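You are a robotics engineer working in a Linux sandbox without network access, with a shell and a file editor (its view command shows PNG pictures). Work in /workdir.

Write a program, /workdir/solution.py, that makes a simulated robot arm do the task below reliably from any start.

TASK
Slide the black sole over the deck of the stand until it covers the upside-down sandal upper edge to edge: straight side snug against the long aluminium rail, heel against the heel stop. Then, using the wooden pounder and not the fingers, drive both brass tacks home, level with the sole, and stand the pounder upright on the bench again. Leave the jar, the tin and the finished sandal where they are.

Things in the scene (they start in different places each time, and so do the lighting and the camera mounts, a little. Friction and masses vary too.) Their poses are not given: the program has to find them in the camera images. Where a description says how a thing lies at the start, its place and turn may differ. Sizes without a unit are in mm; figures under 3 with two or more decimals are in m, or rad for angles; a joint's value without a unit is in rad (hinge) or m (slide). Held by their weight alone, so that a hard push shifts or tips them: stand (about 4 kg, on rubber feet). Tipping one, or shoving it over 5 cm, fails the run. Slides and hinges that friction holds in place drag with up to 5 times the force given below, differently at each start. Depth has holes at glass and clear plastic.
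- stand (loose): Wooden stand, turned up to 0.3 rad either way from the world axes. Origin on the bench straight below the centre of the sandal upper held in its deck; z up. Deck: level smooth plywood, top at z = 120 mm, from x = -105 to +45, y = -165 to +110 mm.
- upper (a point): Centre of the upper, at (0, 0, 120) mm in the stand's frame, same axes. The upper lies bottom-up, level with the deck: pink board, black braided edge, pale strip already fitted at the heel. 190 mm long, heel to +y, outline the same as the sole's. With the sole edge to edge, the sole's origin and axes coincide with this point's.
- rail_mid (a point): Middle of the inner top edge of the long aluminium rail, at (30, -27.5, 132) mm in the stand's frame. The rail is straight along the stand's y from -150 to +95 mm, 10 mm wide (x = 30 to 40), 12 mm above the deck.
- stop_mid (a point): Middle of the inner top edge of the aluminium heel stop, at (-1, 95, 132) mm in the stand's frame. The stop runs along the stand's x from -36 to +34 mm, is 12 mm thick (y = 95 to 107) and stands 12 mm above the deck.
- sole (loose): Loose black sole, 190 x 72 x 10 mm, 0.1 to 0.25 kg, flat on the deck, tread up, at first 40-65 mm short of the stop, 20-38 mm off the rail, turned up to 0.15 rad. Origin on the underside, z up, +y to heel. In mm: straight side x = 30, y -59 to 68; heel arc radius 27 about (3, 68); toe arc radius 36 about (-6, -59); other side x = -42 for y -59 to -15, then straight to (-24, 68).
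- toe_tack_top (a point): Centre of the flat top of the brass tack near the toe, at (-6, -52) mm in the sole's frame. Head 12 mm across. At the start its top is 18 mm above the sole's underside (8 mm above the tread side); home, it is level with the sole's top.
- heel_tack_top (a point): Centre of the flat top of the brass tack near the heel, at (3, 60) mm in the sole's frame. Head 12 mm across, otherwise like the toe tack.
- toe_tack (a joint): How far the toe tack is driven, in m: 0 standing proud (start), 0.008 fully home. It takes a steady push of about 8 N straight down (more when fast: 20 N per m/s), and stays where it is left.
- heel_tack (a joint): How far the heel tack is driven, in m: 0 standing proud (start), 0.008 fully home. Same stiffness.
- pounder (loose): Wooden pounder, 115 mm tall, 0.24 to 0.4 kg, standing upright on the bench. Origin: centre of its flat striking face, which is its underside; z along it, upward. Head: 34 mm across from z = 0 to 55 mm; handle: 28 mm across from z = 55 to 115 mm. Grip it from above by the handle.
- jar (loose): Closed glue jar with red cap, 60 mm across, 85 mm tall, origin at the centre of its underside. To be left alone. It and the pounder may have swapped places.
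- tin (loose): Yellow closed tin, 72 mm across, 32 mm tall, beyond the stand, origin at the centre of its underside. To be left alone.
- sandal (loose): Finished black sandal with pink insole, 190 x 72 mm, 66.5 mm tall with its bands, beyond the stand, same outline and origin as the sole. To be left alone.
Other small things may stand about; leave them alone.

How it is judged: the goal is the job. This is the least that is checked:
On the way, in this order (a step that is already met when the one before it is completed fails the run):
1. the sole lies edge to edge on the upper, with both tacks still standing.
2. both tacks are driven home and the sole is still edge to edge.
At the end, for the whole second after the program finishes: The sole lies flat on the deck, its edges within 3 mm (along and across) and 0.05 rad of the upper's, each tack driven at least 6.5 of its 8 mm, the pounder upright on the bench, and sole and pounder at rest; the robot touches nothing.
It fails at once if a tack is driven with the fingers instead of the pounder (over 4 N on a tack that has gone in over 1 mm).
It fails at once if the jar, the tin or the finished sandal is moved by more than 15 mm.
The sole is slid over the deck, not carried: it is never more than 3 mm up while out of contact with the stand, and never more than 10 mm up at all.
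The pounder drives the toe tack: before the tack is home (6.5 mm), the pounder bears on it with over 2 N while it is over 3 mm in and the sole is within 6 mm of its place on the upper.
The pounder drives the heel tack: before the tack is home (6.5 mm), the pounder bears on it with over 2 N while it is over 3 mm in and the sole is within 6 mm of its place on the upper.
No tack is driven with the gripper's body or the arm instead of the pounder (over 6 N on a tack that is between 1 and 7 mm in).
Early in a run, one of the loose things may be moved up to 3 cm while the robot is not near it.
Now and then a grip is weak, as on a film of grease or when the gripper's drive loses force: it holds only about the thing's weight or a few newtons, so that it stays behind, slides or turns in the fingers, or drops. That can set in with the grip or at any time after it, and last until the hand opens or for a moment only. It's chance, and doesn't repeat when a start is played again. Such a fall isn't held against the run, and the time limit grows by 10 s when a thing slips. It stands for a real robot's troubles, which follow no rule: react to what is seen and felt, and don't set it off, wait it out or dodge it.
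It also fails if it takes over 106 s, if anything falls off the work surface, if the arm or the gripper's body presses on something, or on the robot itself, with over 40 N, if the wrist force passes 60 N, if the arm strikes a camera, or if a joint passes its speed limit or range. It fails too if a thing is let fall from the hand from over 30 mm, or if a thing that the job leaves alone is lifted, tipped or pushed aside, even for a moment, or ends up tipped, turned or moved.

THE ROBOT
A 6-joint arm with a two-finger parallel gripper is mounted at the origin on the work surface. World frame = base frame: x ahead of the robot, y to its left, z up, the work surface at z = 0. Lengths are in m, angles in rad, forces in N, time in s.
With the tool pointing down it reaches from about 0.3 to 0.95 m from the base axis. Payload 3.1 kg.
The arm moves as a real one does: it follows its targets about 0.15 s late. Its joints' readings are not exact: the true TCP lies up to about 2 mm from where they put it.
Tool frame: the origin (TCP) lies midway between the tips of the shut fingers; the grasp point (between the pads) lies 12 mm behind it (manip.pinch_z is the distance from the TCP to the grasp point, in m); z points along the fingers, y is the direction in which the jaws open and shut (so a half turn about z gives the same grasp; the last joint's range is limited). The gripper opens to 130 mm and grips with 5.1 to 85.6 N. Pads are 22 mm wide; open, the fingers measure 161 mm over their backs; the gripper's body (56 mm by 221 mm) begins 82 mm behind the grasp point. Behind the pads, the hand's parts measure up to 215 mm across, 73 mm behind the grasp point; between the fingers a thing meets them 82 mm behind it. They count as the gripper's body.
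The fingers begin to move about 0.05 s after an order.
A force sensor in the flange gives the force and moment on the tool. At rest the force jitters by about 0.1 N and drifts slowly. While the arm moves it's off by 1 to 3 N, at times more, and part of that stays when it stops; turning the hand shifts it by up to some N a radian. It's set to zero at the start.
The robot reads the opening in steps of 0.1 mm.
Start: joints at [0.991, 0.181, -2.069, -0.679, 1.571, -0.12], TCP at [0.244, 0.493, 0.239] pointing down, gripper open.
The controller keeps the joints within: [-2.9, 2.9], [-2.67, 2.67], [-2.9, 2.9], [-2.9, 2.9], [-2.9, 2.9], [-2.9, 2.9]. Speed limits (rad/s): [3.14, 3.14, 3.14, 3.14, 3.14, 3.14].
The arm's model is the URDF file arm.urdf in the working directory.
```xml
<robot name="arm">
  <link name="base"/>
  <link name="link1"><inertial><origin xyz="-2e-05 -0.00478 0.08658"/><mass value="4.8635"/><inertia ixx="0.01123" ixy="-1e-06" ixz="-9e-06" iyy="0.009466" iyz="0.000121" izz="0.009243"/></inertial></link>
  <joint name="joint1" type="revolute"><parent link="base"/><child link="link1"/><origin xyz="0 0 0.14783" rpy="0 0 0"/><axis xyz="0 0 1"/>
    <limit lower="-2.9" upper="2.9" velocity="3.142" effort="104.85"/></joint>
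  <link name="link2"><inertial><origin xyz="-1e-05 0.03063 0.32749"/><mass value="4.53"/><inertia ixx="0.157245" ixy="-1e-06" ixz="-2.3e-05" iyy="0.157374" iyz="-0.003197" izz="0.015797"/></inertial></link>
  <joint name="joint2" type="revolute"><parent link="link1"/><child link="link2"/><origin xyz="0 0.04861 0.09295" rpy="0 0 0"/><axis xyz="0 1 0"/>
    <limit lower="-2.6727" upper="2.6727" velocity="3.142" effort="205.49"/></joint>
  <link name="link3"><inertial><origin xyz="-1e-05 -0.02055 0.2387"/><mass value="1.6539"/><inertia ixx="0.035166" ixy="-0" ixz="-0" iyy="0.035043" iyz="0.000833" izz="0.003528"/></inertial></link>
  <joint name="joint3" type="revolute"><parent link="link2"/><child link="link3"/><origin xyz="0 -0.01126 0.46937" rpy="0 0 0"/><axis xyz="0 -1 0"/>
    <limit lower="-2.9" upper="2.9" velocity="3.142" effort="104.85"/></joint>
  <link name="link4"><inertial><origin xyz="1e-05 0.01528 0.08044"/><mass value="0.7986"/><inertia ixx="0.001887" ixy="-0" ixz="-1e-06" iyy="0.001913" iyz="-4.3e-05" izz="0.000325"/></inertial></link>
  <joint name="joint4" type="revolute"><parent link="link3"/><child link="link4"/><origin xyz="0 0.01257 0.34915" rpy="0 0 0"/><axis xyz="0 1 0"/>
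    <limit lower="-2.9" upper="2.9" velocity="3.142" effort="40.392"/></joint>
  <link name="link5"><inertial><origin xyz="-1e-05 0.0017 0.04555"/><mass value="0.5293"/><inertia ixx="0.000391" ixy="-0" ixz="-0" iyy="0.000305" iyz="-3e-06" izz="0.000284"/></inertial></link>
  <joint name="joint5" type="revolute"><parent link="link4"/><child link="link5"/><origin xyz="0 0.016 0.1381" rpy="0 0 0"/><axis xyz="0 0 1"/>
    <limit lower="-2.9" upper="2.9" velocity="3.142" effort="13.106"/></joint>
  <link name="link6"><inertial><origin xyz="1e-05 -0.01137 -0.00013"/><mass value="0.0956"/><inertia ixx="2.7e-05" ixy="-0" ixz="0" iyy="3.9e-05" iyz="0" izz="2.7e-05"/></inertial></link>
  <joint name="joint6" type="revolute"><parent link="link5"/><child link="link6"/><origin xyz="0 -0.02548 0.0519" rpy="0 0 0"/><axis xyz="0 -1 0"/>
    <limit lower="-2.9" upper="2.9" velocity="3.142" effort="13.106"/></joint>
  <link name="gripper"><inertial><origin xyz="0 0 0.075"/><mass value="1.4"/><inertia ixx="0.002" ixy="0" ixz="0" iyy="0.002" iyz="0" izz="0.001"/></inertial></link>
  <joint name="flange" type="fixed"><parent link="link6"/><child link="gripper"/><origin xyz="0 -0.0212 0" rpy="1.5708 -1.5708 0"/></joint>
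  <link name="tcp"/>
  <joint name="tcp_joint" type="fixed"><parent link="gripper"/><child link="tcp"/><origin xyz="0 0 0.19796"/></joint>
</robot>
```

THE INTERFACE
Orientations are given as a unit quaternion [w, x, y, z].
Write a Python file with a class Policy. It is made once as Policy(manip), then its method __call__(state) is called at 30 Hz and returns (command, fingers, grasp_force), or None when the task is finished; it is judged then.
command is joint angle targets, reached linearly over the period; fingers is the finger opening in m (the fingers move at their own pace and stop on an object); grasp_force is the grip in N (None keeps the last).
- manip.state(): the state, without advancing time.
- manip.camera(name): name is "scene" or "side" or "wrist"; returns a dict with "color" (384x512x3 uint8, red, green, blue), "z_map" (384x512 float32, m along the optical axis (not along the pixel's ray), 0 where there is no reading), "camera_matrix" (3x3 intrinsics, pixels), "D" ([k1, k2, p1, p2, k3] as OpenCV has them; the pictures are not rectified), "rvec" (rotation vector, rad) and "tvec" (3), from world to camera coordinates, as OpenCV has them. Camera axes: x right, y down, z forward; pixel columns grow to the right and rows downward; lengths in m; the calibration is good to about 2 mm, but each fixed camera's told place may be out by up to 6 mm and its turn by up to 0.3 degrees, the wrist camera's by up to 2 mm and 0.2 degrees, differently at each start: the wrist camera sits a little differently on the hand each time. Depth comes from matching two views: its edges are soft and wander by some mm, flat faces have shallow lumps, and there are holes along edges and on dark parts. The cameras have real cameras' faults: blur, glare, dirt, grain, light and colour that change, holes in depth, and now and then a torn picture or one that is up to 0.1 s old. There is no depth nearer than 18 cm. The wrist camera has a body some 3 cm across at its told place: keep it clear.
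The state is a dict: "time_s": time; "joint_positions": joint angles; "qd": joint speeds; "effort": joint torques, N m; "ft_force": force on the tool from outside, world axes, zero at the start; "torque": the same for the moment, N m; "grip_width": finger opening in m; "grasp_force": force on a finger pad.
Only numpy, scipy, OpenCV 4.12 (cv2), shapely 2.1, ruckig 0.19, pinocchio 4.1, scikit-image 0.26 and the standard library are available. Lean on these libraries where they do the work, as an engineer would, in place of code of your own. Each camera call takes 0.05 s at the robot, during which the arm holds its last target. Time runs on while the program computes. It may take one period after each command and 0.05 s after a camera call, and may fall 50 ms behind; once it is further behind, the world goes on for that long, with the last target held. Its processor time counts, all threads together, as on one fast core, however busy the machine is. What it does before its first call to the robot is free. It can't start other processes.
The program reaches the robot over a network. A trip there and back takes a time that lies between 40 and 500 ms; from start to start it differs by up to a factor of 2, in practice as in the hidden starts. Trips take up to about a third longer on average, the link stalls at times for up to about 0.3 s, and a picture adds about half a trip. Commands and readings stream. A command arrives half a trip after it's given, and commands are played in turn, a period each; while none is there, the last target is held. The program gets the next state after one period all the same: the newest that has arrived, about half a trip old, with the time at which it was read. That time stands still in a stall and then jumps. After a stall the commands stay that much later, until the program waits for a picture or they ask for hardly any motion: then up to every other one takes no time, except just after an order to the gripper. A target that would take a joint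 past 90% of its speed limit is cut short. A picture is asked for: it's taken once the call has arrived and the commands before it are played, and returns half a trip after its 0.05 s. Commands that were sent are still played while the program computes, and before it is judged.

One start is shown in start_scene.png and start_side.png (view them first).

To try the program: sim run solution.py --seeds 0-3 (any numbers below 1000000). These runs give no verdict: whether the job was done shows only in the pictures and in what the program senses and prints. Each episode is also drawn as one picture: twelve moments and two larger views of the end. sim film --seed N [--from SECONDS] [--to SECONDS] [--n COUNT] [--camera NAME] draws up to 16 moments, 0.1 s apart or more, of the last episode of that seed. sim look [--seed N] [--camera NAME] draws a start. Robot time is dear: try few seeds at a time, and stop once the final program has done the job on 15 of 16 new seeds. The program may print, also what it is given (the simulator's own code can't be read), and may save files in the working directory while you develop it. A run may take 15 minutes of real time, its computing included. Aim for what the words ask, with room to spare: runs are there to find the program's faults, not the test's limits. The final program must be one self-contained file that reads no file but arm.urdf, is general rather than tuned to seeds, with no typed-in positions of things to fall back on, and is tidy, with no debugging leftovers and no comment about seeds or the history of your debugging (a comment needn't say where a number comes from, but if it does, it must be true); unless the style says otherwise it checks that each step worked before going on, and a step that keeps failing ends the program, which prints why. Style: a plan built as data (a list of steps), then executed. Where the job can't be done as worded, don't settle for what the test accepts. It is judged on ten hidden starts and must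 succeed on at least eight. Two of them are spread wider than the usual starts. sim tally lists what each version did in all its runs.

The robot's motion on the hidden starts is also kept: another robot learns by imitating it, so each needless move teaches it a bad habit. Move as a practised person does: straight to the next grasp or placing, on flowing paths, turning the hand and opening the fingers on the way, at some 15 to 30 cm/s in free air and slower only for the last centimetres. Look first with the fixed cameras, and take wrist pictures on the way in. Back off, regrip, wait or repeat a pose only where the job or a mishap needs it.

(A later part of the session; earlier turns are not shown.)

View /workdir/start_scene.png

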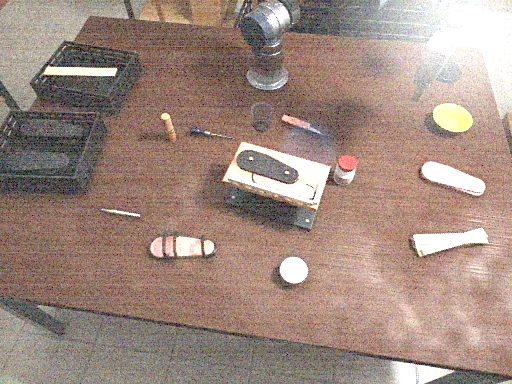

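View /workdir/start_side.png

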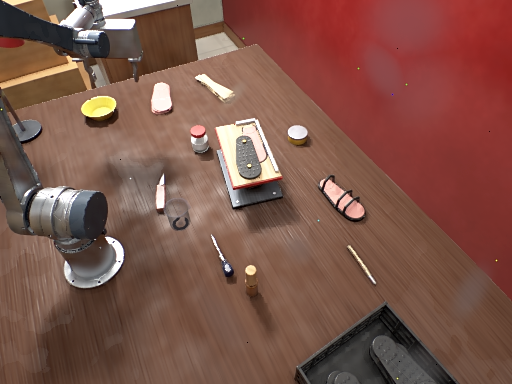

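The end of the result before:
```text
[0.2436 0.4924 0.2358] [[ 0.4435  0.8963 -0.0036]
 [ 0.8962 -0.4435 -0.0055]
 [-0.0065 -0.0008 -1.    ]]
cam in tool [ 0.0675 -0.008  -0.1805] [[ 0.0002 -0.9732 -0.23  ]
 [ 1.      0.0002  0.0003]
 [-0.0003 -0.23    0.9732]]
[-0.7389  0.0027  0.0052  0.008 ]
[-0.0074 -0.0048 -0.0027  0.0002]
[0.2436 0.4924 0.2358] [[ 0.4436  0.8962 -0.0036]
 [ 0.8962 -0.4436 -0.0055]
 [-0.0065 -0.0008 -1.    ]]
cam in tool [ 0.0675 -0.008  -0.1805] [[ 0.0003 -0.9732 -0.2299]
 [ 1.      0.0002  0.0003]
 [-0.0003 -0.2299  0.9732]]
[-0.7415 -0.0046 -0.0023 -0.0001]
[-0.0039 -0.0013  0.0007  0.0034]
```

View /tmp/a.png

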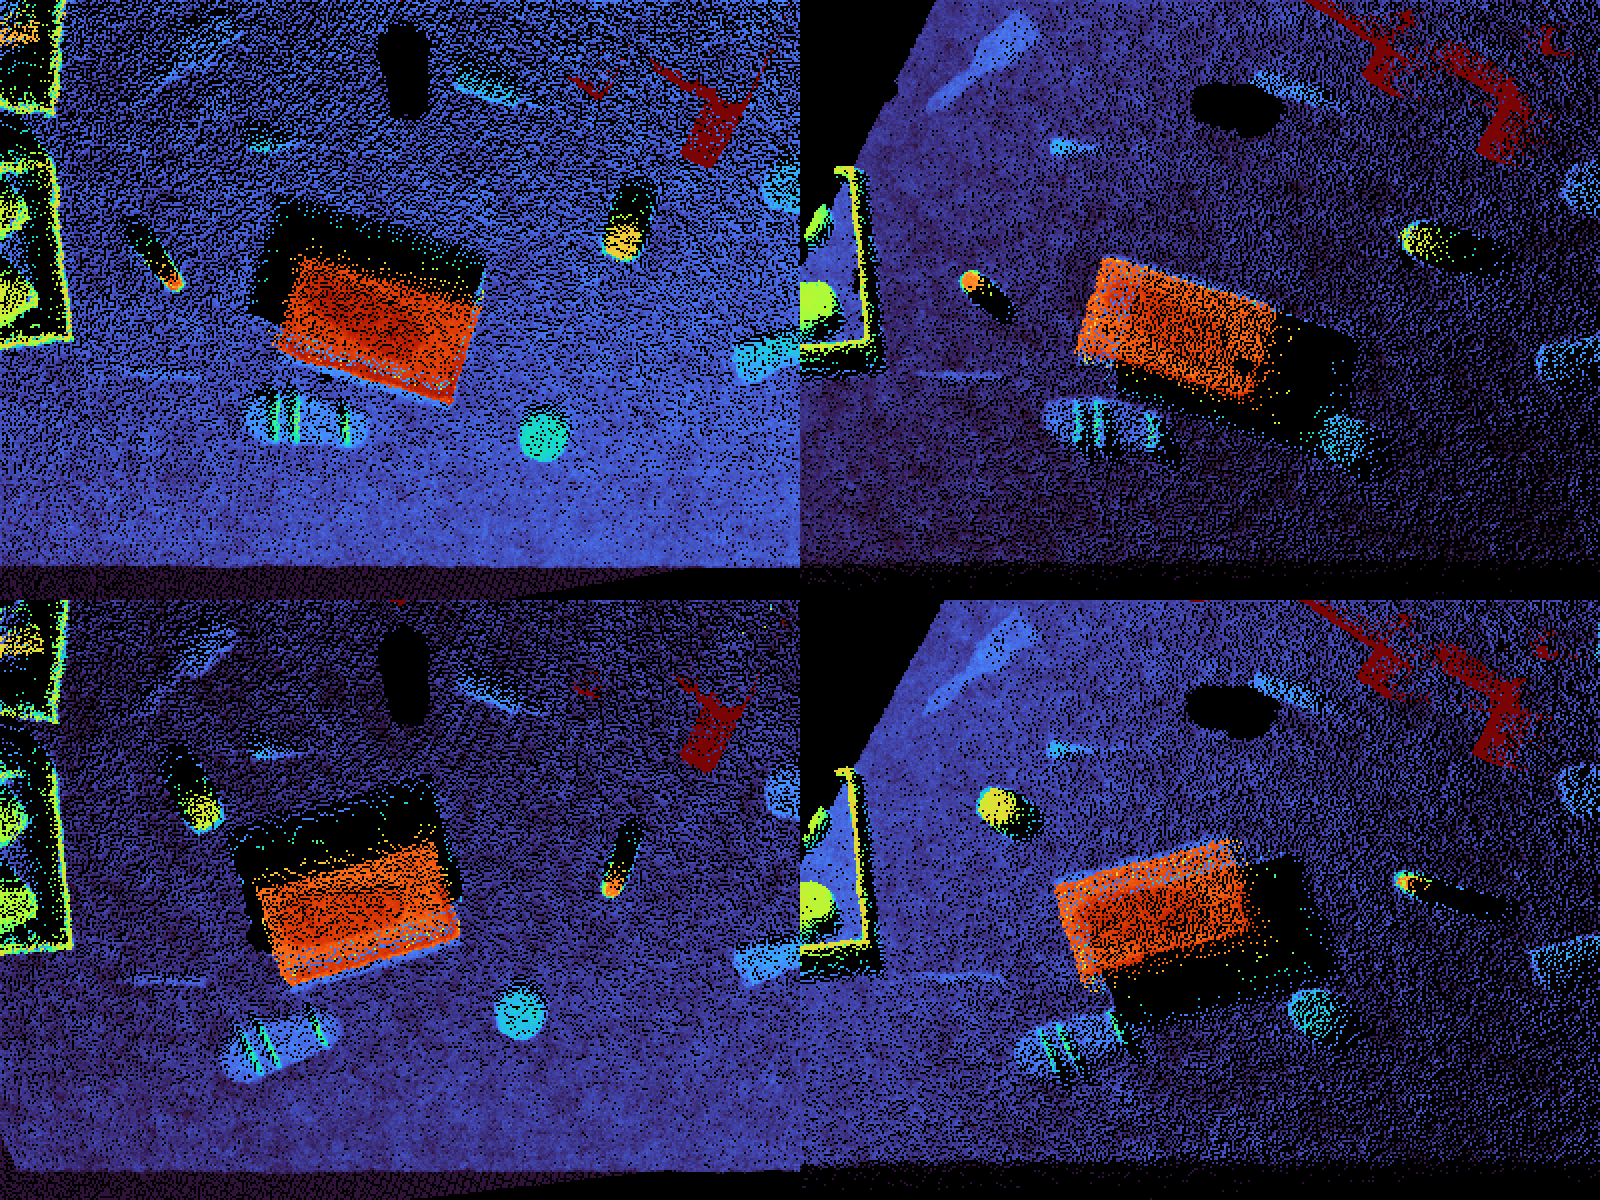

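```bash
cd /workdir; cat > base.py <<'E'
import numpy as np, cv2, pinocchio as pin
DT=1/30
def rot2(a): return np.array([[np.cos(a),-np.sin(a)],[np.sin(a),np.cos(a)]])
class View:
    rays={}
    def __init__(s,shot):
        s.color=shot['color'];s.K=shot['camera_matrix'];s.D=shot['D'];s.rvec=shot['rvec'];s.tvec=shot['tvec']
        s.R=cv2.Rodrigues(s.rvec)[0];s.eye=-s.R.T@s.tvec
        z=shot['z_map'];s.z=z
        key=(s.K.tobytes(),s.D.tobytes())
        if key not in s.rays:
            v,u=np.indices(z.shape)
            n=cv2.undistortPoints(np.c_[u.ravel(),v.ravel()].astype('f4')[:,None],s.K,s.D)[:,0]
            s.rays[key]=np.c_[n,np.ones(len(n))]
        z=z.ravel()
        s.points=(s.rays[key][z>0]*z[z>0,None]-s.tvec)@s.R
def levelled(P):
    P=P[(np.hypot(P[:,0],P[:,1])<1.0)&(P[:,0]>0)&(P[:,2]>-.04)]
    A=np.c_[P[:,:2],np.ones(len(P))];h=P[:,2].copy()
    for tol in(.025,.01,.006):
        k=np.flatnonzero(abs(h)<tol)[::10]
        h=P[:,2]-A@np.linalg.lstsq(A[k],P[k,2],rcond=None)[0]
    return np.c_[P[:,:2],h]
C=.004
def raster(P):
    g=np.zeros((250,500),'f4');g[(P[:,0]/C).astype(int),((P[:,1]+1)/C).astype(int)]=1;return g
def coarse(views):
    P=np.vstack([levelled(v.points) for v in views]);z=P[:,2]
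    g=raster(P[(z>.108)&(z<.145)])
    g=cv2.morphologyEx(cv2.morphologyEx(g,cv2.MORPH_CLOSE,np.ones((3,3))),cv2.MORPH_OPEN,np.ones((5,5))).astype('u1')
    best=None
    for c in cv2.findContours(g,cv2.RETR_EXTERNAL,cv2.CHAIN_APPROX_NONE)[0]:
        xy=(c[:,0,::-1]+.5)*C-[0,1]
        ce,sz,a=cv2.minAreaRect(xy.astype('f4'))
        e=abs(min(sz)-.15)+abs(max(sz)-.275)
        a=np.radians(a)+(np.pi/2 if sz[0]>sz[1] else 0);a=(a+np.pi/2)%np.pi-np.pi/2
        if best is None or e<best[0]: best=(e,np.r_[np.array(ce)-rot2(a)@[-.03,-.0275],a])
    r=np.hypot(*(np.indices((31,31))-15))*C
    top=raster(P[(z>.095)&(z<.13)])
    sc=cv2.filter2D(top,-1,(r<.018).astype('f4'))-.5*cv2.filter2D(raster(P[z>.07]),-1,((r>.032)&(r<.06)).astype('f4'))-cv2.filter2D(raster(P[z>.14]),-1,(r<.06).astype('f4'))
    i=np.unravel_index(sc.argmax(),sc.shape);xy=(np.array(i)+.5)*C-[0,1]
    k=(np.linalg.norm(P[:,:2]-xy,axis=1)<.025)&(z>.095)
    s2=sc.copy();cv2.circle(s2,(int(i[1]),int(i[0])),12,0,-1)
    print('deck',best,'pounder',xy,sc.max(),s2.max())
    return best[1],P[k,:2].mean(0)
class Arm:
    def __init__(s):
        s.m=pin.buildModelFromUrdf('arm.urdf');s.d=s.m.createData();s.f=s.m.getFrameId('tcp')
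    def fk(s,q):
        pin.framesForwardKinematics(s.m,s.d,q);return s.d.oMf[s.f].copy()
    def pose(s,q):
        T=s.fk(q);R=T.rotation
        return np.r_[T.translation,np.arctan2(R[0,1],-R[1,1]),np.arctan2(-R[2,0],-R[2,2])]
    def ik(s,p,q):
        R=pin.rpy.rpyToMatrix(0,p[4],p[3])@np.diag([1.,-1,-1]);q=q.copy()
        for _ in range(20):
            T=s.fk(q);e=np.r_[p[:3]-T.translation,pin.log3(R@T.rotation.T)]
            if abs(e).max()<1e-6:break
            J=pin.computeFrameJacobian(s.m,s.d,q,s.f,pin.LOCAL_WORLD_ALIGNED)
            q+=J.T@np.linalg.solve(J@J.T+1e-6*np.eye(6),e)
        return q
E
cat > exp_body.py <<'E'
import pickle,time
np.set_printoptions(precision=4,suppress=True,linewidth=150)
class Policy:
    def __init__(s,m):
        s.m=m;s.arm=Arm();s.g=s.run();s.log=[];s.pics=[];s.w=.11;s.f=40
    def __call__(s,st):
        s.st=st
        try: next(s.g)
        except StopIteration:
            pickle.dump((s.log,s.pics),open(f'data/exp_{int(time.time()*1000)%10**8}.pkl','wb'));return None
        s.q=s.arm.ik(s.p,s.q);s.log.append((st,s.p.copy(),s.q))
        return s.q,s.w,s.f
    def go(s,p,T):
        p0=s.p.copy();n=int(T/DT)
        for i in range(1,n+1):
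            u=i/n;s.p=p0+(np.array(p)-p0)*u**3*(10-15*u+6*u*u);yield
    def wait(s,T):
        for i in range(int(T/DT)):yield
    def pic(s,c,tag):
        d=s.m.camera(c);s.pics.append((tag,d,s.m.state()));return View(d)
    def run(s):
        s.q=s.st['joint_positions'].copy();s.p=s.arm.pose(s.q)
        S,P=coarse([s.pic('scene','scene'),s.pic('side','side')])
        s.pics.append(('est',S,P))
        c=S[:2]+rot2(S[2])@[-.05,-.04]
        yield from s.go([*c,.27,S[2],0],2.5);yield from s.wait(.3);s.pic('wrist','stand_hi')
        yield from s.go([*c,.21,S[2]+.3,0],1);yield from s.wait(.3);s.pic('wrist','stand_lo')
        s.w=.07
        a=np.arctan2(P[1],P[0])*.5
        yield from s.go([*P,.19,a,0],2);yield from s.wait(.3);s.pic('wrist','pounder')
E
cat base.py exp_body.py > exp.py; sim run exp.py --seeds 0,4,8 2>&1 || true
```

```text
seed 0: ran (8.87 s, 0.07 s of it while the program computed)
  peaks (forces smoothed over 0.04 s; joint_speed as a share of its limit): {'wrist_N': 1.34, 'joint_speed': 0.31}
  printed:
    deck (0.02813934981822966, array([ 0.6315, -0.0138, -0.3029])) pounder [ 0.522 -0.342] 45.5 2.0
seed 4: ran (9.17 s, 0.06 s of it while the program computed)
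  peaks (forces smoothed over 0.04 s; joint_speed as a share of its limit): {'wrist_N': 1.35, 'joint_speed': 0.23}
  printed:
    deck (0.024176028370857222, array([ 0.6355,  0.1365, -0.245 ])) pounder [0.414 0.422] 37.0 1.0
seed 8: ran (9.47 s, 0.08 s of it while the program computed)
  peaks (forces smoothed over 0.04 s; joint_speed as a share of its limit): {'wrist_N': 5.01, 'joint_speed': 0.35}
  printed:
    deck (0.032152590155601485, array([ 0.5118, -0.0219,  0.1732])) pounder [ 0.342 -0.378] 57.5 1.3494282e-13
seed 0 drawn, picture: /workdir/pics/film_5_0.png
seed 4 drawn, picture: /workdir/pics/film_5_4.png
seed 8 drawn, picture: /workdir/pics/film_5_8.png
3 run
```

```bash
cd /workdir; cat > /tmp/t2.py <<'E'
import sys;sys.path.insert(0,'.')
from base import *
import pickle,glob
np.set_printoptions(precision=4,suppress=True,linewidth=170)
rows=[];A=Arm()
for f in sorted(glob.glob('data/exp*')):
    log,pics=pickle.load(open(f,'rb'))
    r1=[];r2=[]
    for t,d,st in pics[3:]:
        v=View(d);H=np.full(384*512,-1.);H[v.z.ravel()>0]=v.points[:,2];H=H.reshape(384,512)
        im=cv2.applyColorMap(np.clip((H-.1)*255/.045,0,255).astype('u1'),cv2.COLORMAP_TURBO);im[H==-1]=0
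        r1.append(d['color'][...,::-1]);r2.append(im)
    rows+=[np.hstack(r1),np.hstack(r2)]
    for st,p,q in log[::9]: print(round(st['time_s'],2),p[:4],(A.pose(st['joint_positions'])-p)*1000,st['ft_force'].round(1),st['grip_width'])
    print()
cv2.imwrite('/tmp/a.png',np.vstack(rows[:4]));cv2.imwrite('/tmp/b.png',np.vstack(rows[4:]))
E
python3 /tmp/t2.py
```

View /tmp/a.png

View /tmp/b.png

```text
0.0 [0.2436 0.4924 0.2358 1.1112] [-0.0076  0.0123 -0.0008  0.0329  0.0002] [0. 0. 0.] 0.13035
0.75 [0.2499 0.4822 0.2365 1.0841] [-6.281  10.187  -0.6331 27.077   0.0703] [0.1 0.  0.5] 0.11209000000000001
1.06 [0.2787 0.4357 0.2395 0.9598] [-27.7972  45.1195  -3.2816 119.0824   2.2152] [-0.7  1.4 -0.3] 0.11
1.36 [0.333  0.3481 0.2451 0.7259] [-51.8654  84.7255  -5.3607 225.5087   1.7299] [ 0.1  2.5 -1.2] 0.11
1.66 [0.4036 0.2343 0.2525 0.4219] [-66.5749 112.2523  -5.9921 296.7038  -2.5779] [ 2.1 -0.1  0.8] 0.11
1.96 [0.4751 0.119  0.2599 0.1138] [-68.8583 114.74    -7.452  303.6527  -0.2   ] [ 4.1 -3.2 -0.6] 0.11
2.25 [ 0.5318  0.0275  0.2658 -0.1305] [-57.8306  93.3326  -5.6595 249.5145  -1.2967] [ 4.8 -3.3  1. ] 0.11
2.56 [ 0.5636 -0.0238  0.2691 -0.2675] [-33.1339  50.2742  -2.9383 135.5863  -1.8324] [ 4.9 -5.3  0.7] 0.11
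2.86 [ 0.5718 -0.037   0.27   -0.3026] [-10.1433  12.9907  -0.6912  36.41    -1.3211] [ 4.9 -6.4  0.3] 0.11
3.16 [ 0.5718 -0.037   0.27   -0.3029] [-0.8493  0.8003 -0.0672  2.2489 -0.2102] [ 4.6 -6.  -0.7] 0.11
3.67 [ 0.5718 -0.037   0.2648 -0.2769] [ -0.0315   0.0872   5.1577 -25.96     0.0749] [ 4.5 -5.5 -0.2] 0.11
3.98 [ 0.5718 -0.037   0.2363 -0.1342] [   1.1212   -0.2052   28.2785 -134.554    -2.044 ] [ 4.7 -5.9  0.7] 0.11
4.28 [ 0.5718 -0.037   0.2121 -0.0135] [   0.7354   -0.1576   24.242  -119.2952   -0.1467] [ 5.  -5.1  0.8] 0.11
4.57 [ 0.5718 -0.037   0.21   -0.0029] [  0.4097  -0.1001   3.9507 -17.9418   0.7309] [ 4.9 -4.2 -0.4] 0.11
5.1 [ 0.5717 -0.0379  0.2099 -0.0037] [ 0.194   0.7661  0.1502  0.8871 -0.1199] [ 4.4 -4.3  0. ] 0.11
5.38 [ 0.5683 -0.0589  0.2086 -0.0235] [ 3.4093 21.3486  1.365  20.8584 -0.0876] [ 4.7 -3.9  0.4] 0.07150000000000001
5.7 [ 0.5588 -0.1171  0.2048 -0.0782] [ 9.2952 56.7548  3.4013 53.5655 -0.0906] [ 4.6 -3.5  0.3] 0.06996000000000001
6.0 [ 0.5454 -0.1996  0.1994 -0.1558] [13.4668 80.3016  5.4449 75.7428 -0.7923] [ 6.2 -3.3  1.1] 0.06996000000000001
6.3 [ 0.5326 -0.2789  0.1942 -0.2303] [11.3826 79.1617  3.3215 74.2714  3.6552] [ 3.6 -6.   0.1] 0.06996000000000001
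6.6 [ 0.5244 -0.329   0.1909 -0.2774] [ 6.0559 48.561   2.3372 45.486   1.5918] [ 4.6 -6.3 -0.1] 0.06996000000000001
6.9 [ 0.5222 -0.343   0.19   -0.2906] [ 1.2274 14.3608  0.5555 13.0689  0.8913] [ 4.2 -6.4  1.4] 0.06996000000000001
7.2 [ 0.5222 -0.3431  0.19   -0.2907] [ 0.035   1.052  -0.0228  1.2249  0.1836] [ 4.8 -5.3 -0.1] 0.06996000000000001

0.0 [0.2436 0.4924 0.2358 1.1112] [-0.0078  0.0089 -0.0008  0.0315  0.0002] [0. 0. 0.] 0.13035
0.82 [0.25   0.485  0.2365 1.0852] [-6.3954  7.3619 -0.6479 26.0709  0.1048] [0.2 0.4 0.1] 0.11506000000000001
1.1 [0.2793 0.4514 0.2395 0.966 ] [-30.9102  37.0938  -3.0635 126.2752  -0.1192] [0.2 1.2 0.5] 0.11
1.43 [0.3345 0.3881 0.2451 0.7417] [-58.48    68.0897  -5.7856 239.3387   0.2877] [ 0.6  0.7 -0.5] 0.11
1.72 [0.4063 0.3059 0.2525 0.4501] [-79.3958  93.3152  -7.6172 328.1171  -0.5448] [-1.2  0.4 -0.2] 0.11
2.02 [0.479  0.2225 0.2599 0.1546] [-83.9315  96.4565  -9.7348 341.7109   3.3342] [-2.   2.   0.1] 0.11
2.32 [ 0.5367  0.1564  0.2658 -0.0797] [-69.1112  78.3071  -6.9378 278.1207   0.1652] [-1.5  4.2  0.3] 0.11
2.61 [ 0.569   0.1194  0.2691 -0.2111] [-42.7061  45.711   -4.2273 165.8264  -0.9897] [0.1 2.7 0.7] 0.11
2.92 [ 0.5773  0.1099  0.27   -0.2447] [-13.2955  12.703   -1.1873  48.6779  -1.0464] [1.  4.2 0.2] 0.11
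3.22 [ 0.5773  0.1098  0.27   -0.245 ] [-1.2426  0.9822 -0.1429  3.8385 -0.2042] [0.7 4.3 0.2] 0.11
3.81 [ 0.5773  0.1098  0.2648 -0.219 ] [ -0.0289   0.064    5.1981 -25.9537  -0.0062] [0.6 3.8 0.1] 0.11
3.97 [ 0.5773  0.1098  0.2363 -0.0763] [   0.0168    0.0132   33.2733 -166.0004    0.718 ] [0.4 3.8 0.1] 0.11
4.41 [0.5773 0.1098 0.2121 0.0444] [   0.6215    0.0782   45.0071 -220.4015   -1.743 ] [0.2 3.2 1.4] 0.11
4.71 [0.5773 0.1098 0.21   0.055 ] [  0.1532   0.0528  18.2558 -90.6887   0.511 ] [ 0.7  3.2 -0.1] 0.11
5.3 [0.5769 0.1106 0.2099 0.0559] [ 0.517  -0.8052  0.3054 -0.5975 -0.3781] [0.  3.3 0.1] 0.11
5.6 [0.566  0.132  0.2086 0.0792] [ 11.0852 -22.1278   1.2518 -23.7824   0.1228] [0.4 3.1 0.4] 0.07304000000000001
5.89 [0.5358 0.1909 0.2048 0.1435] [ 32.205  -63.3064   2.8214 -69.2677   2.0445] [-0.   1.5 -0.4] 0.06996000000000001
6.2 [0.4931 0.2745 0.1994 0.2348] [ 47.0199 -90.9007   5.5259 -99.7395   0.5997] [0.7 3.2 0.6] 0.06996000000000001
6.5 [0.452  0.3548 0.1942 0.3223] [  48.2707  -92.6819    6.8672 -102.6086   -1.345 ] [-0.5  3.1 -0.4] 0.06996000000000001
6.8 [0.426  0.4056 0.1909 0.3778] [ 28.9162 -61.058    3.7557 -66.7285   3.0871] [-1.   3.6 -0.9] 0.06996000000000001
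7.09 [0.4188 0.4197 0.19   0.3932] [  8.1475 -20.6786   1.5675 -22.1683   1.1268] [-0.8  2.2 -0.5] 0.06996000000000001
7.41 [0.4187 0.4198 0.19   0.3934] [ 0.2486 -1.2318  0.2376 -1.5483 -0.3354] [-0.2  2.2 -0.3] 0.06996000000000001

0.0 [0.2436 0.4924 0.2358 1.1112] [-0.0052  0.0131 -0.0008  0.0218  0.0002] [0. 0. 0.] 0.13035
0.96 [0.2479 0.4816 0.2364 1.0931] [-4.2876 10.8517 -0.5962 18.0869 -0.0282] [-0.1 -0.1  0.1] 0.12023
1.26 [0.2677 0.4322 0.2394 1.0108] [-21.7927  54.3541  -3.5779  89.7393   1.7294] [-0.1  1.5 -0.8] 0.11
1.56 [0.3051 0.3392 0.2451 0.8556] [-42.5039 106.5844  -6.4046 176.4979   1.7734] [-0.4  1.9  0.5] 0.11
1.86 [0.3537 0.2183 0.2525 0.6539] [-55.9441 145.3065  -7.3952 240.0149  -2.5195] [-1.5  2.6 -0.5] 0.11
2.16 [0.4029 0.0958 0.2599 0.4496] [-57.8891 152.682   -7.7301 253.9335  -3.0179] [-0.5  1.7 -0.7] 0.11
2.46 [ 0.442  -0.0014  0.2658  0.2875] [-53.6321 136.6246  -8.0298 223.4195   0.7272] [ 0.1 -0.4 -1. ] 0.11
2.74 [ 0.4638 -0.0559  0.2691  0.1967] [-59.0143 146.6784  -8.8293 246.8417  -0.9107] [-4.4  3.5 -1.6] 0.11
3.05 [ 0.4694 -0.0698  0.27    0.1734] [-27.654   66.7937  -3.7861 112.9956   0.074 ] [-3.7  1.8 -0. ] 0.11
3.36 [ 0.4695 -0.0699  0.27    0.1732] [-6.8186 13.2522 -0.6303 23.5524  0.0228] [-1.1  3.3 -0.8] 0.11
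4.03 [ 0.4695 -0.0699  0.2648  0.1993] [ -0.0489   0.1237   5.1829 -25.4793   0.0374] [-2.   4.2 -0.1] 0.11
4.33 [ 0.4695 -0.0699  0.2363  0.3419] [   1.2585   -0.325    31.8147 -150.6114   -2.0232] [-1.4  3.7  1. ] 0.11
4.62 [ 0.4695 -0.0699  0.2121  0.4626] [   0.8269   -0.2266   32.1859 -158.5517   -0.5006] [-1.3  3.5  1.1] 0.11
4.92 [ 0.4695 -0.0699  0.21    0.4732] [  0.5067  -0.1732   7.0981 -34.3367   0.6343] [-1.9  3.2 -0. ] 0.11
5.52 [ 0.4691 -0.0708  0.2099  0.4709] [ 0.4116  0.7761  0.1949  2.3722 -0.1877] [-1.4  2.3  0.4] 0.11
5.84 [ 0.4604 -0.092   0.2086  0.4095] [ 8.9532 21.8922  1.3819 63.2512 -0.0643] [-1.3  2.5  0.3] 0.07722
6.12 [ 0.4363 -0.1508  0.2048  0.2401] [ 27.813   68.3713   3.3205 194.7311  -0.7678] [-1.4  3.   0.1] 0.07007000000000001
6.42 [ 0.402  -0.2341  0.1994 -0.0002] [ 42.6509 102.656    6.1397 295.414   -0.7459] [-1.5  4.  -0.1] 0.06996000000000001
6.74 [ 0.3692 -0.3141  0.1942 -0.2309] [ 42.039  100.6378   7.1017 289.4116  -2.3816] [-0.9  5.4  0.6] 0.06996000000000001
7.04 [ 0.3483 -0.3648  0.1909 -0.377 ] [ 26.2754  68.9513   3.66   195.9102   3.7293] [-1.1  6.5  0. ] 0.06996000000000001
7.33 [ 0.3426 -0.3788  0.19   -0.4176] [ 7.7091 25.8178  0.8328 70.0271  3.9857] [-0.9  5.4 -1.3] 0.06996000000000001
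7.64 [ 0.3425 -0.3789  0.19   -0.4179] [ 0.3548  2.1174  0.219   5.7116 -0.0564] [-1.4  6.6 -0.1] 0.06996000000000001
```

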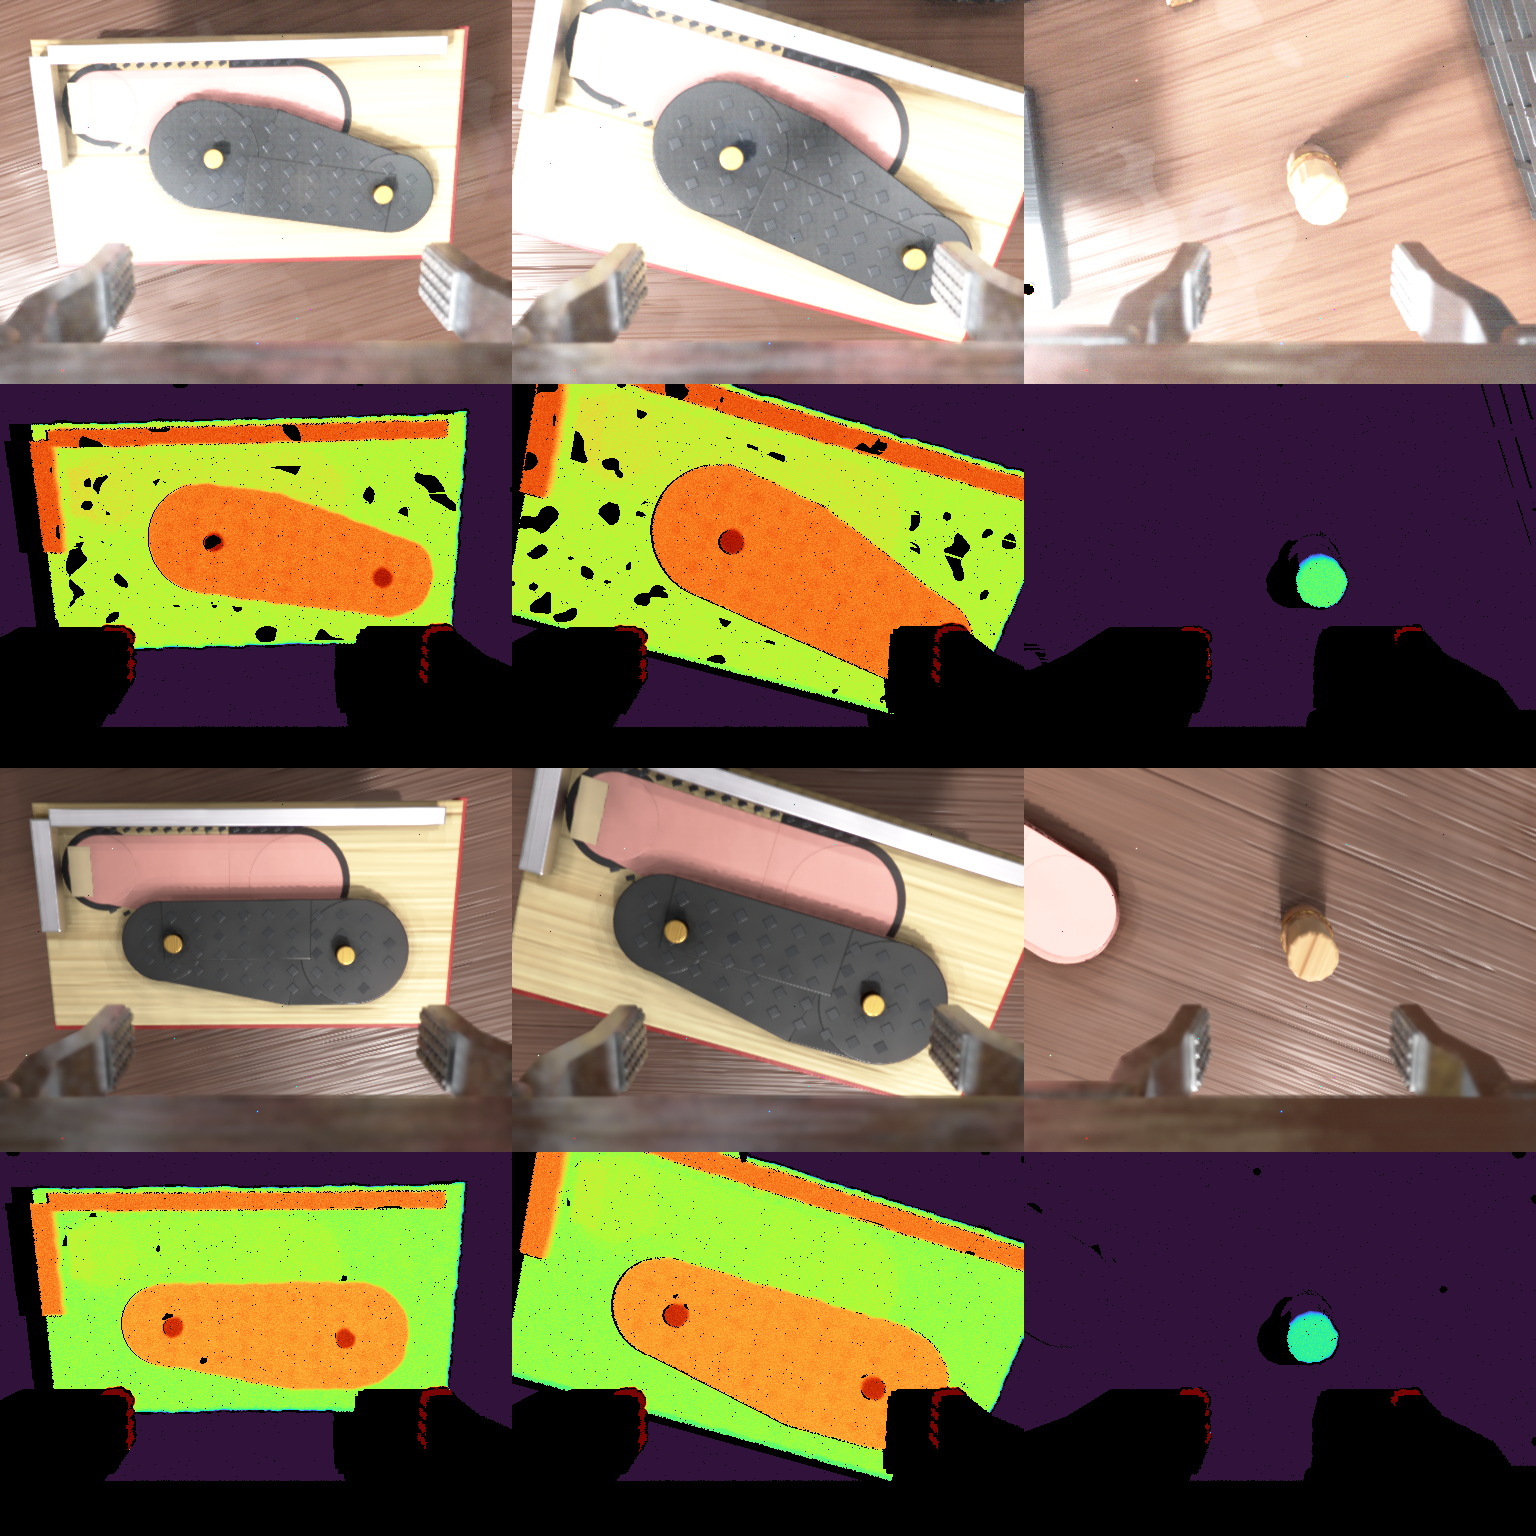

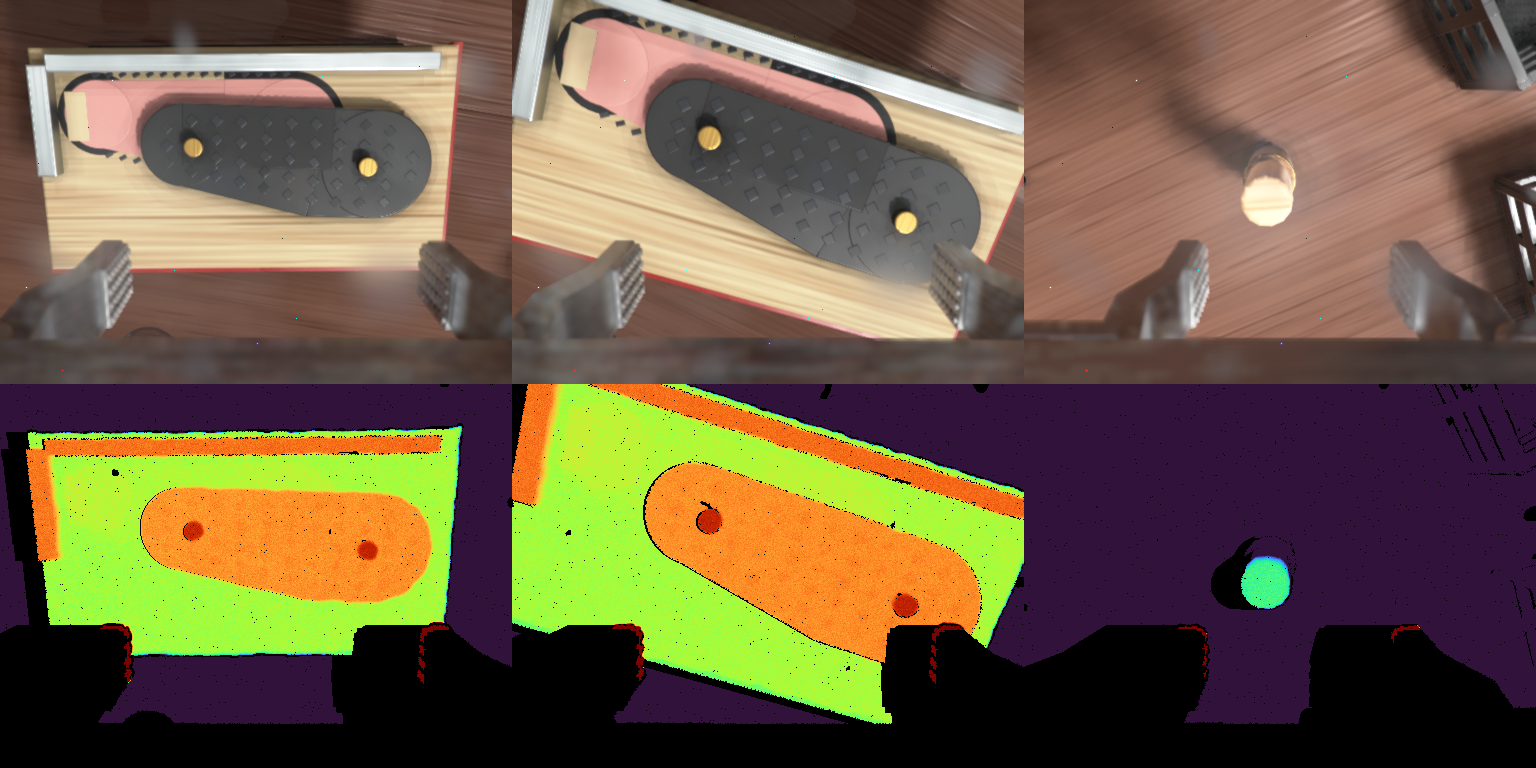

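```bash
cd /workdir; rm pics/look_*; for s in $(seq 0 47); do f=$(sim look --seed $s --camera side | awk '{print $2}'); cp $f /tmp/side_$s.png; done; python3 -c "
import cv2,numpy as np
I=[]
for i in range(48):
    a=cv2.resize(cv2.imread(f'/tmp/side_{i}.png')[80:320,150:370],None,fx=1.5,fy=1.5,interpolation=cv2.INTER_CUBIC);cv2.putText(a,str(i),(5,20),0,.7,(0,255,0),2);I.append(a)
for k in range(2):cv2.imwrite(f'/tmp/{\"ab\"[k]}.png',np.vstack([np.hstack(I[24*k+6*r:24*k+6*r+6]) for r in range(4)]))
"; sim tally
```

View /tmp/a.png

View /tmp/b.png

```text
version 1, cap.py: 2 runs, on seeds 0-1; peak wrist force 0 N, highest fall 0 mm, largest shift of a thing to be left alone 0 mm
version 2, exp.py: 3 runs, on seeds 0,4,8; peak wrist force 5 N, highest fall 0 mm, largest shift of a thing to be left alone 0 mm
The program as it stands hasn't run.
```

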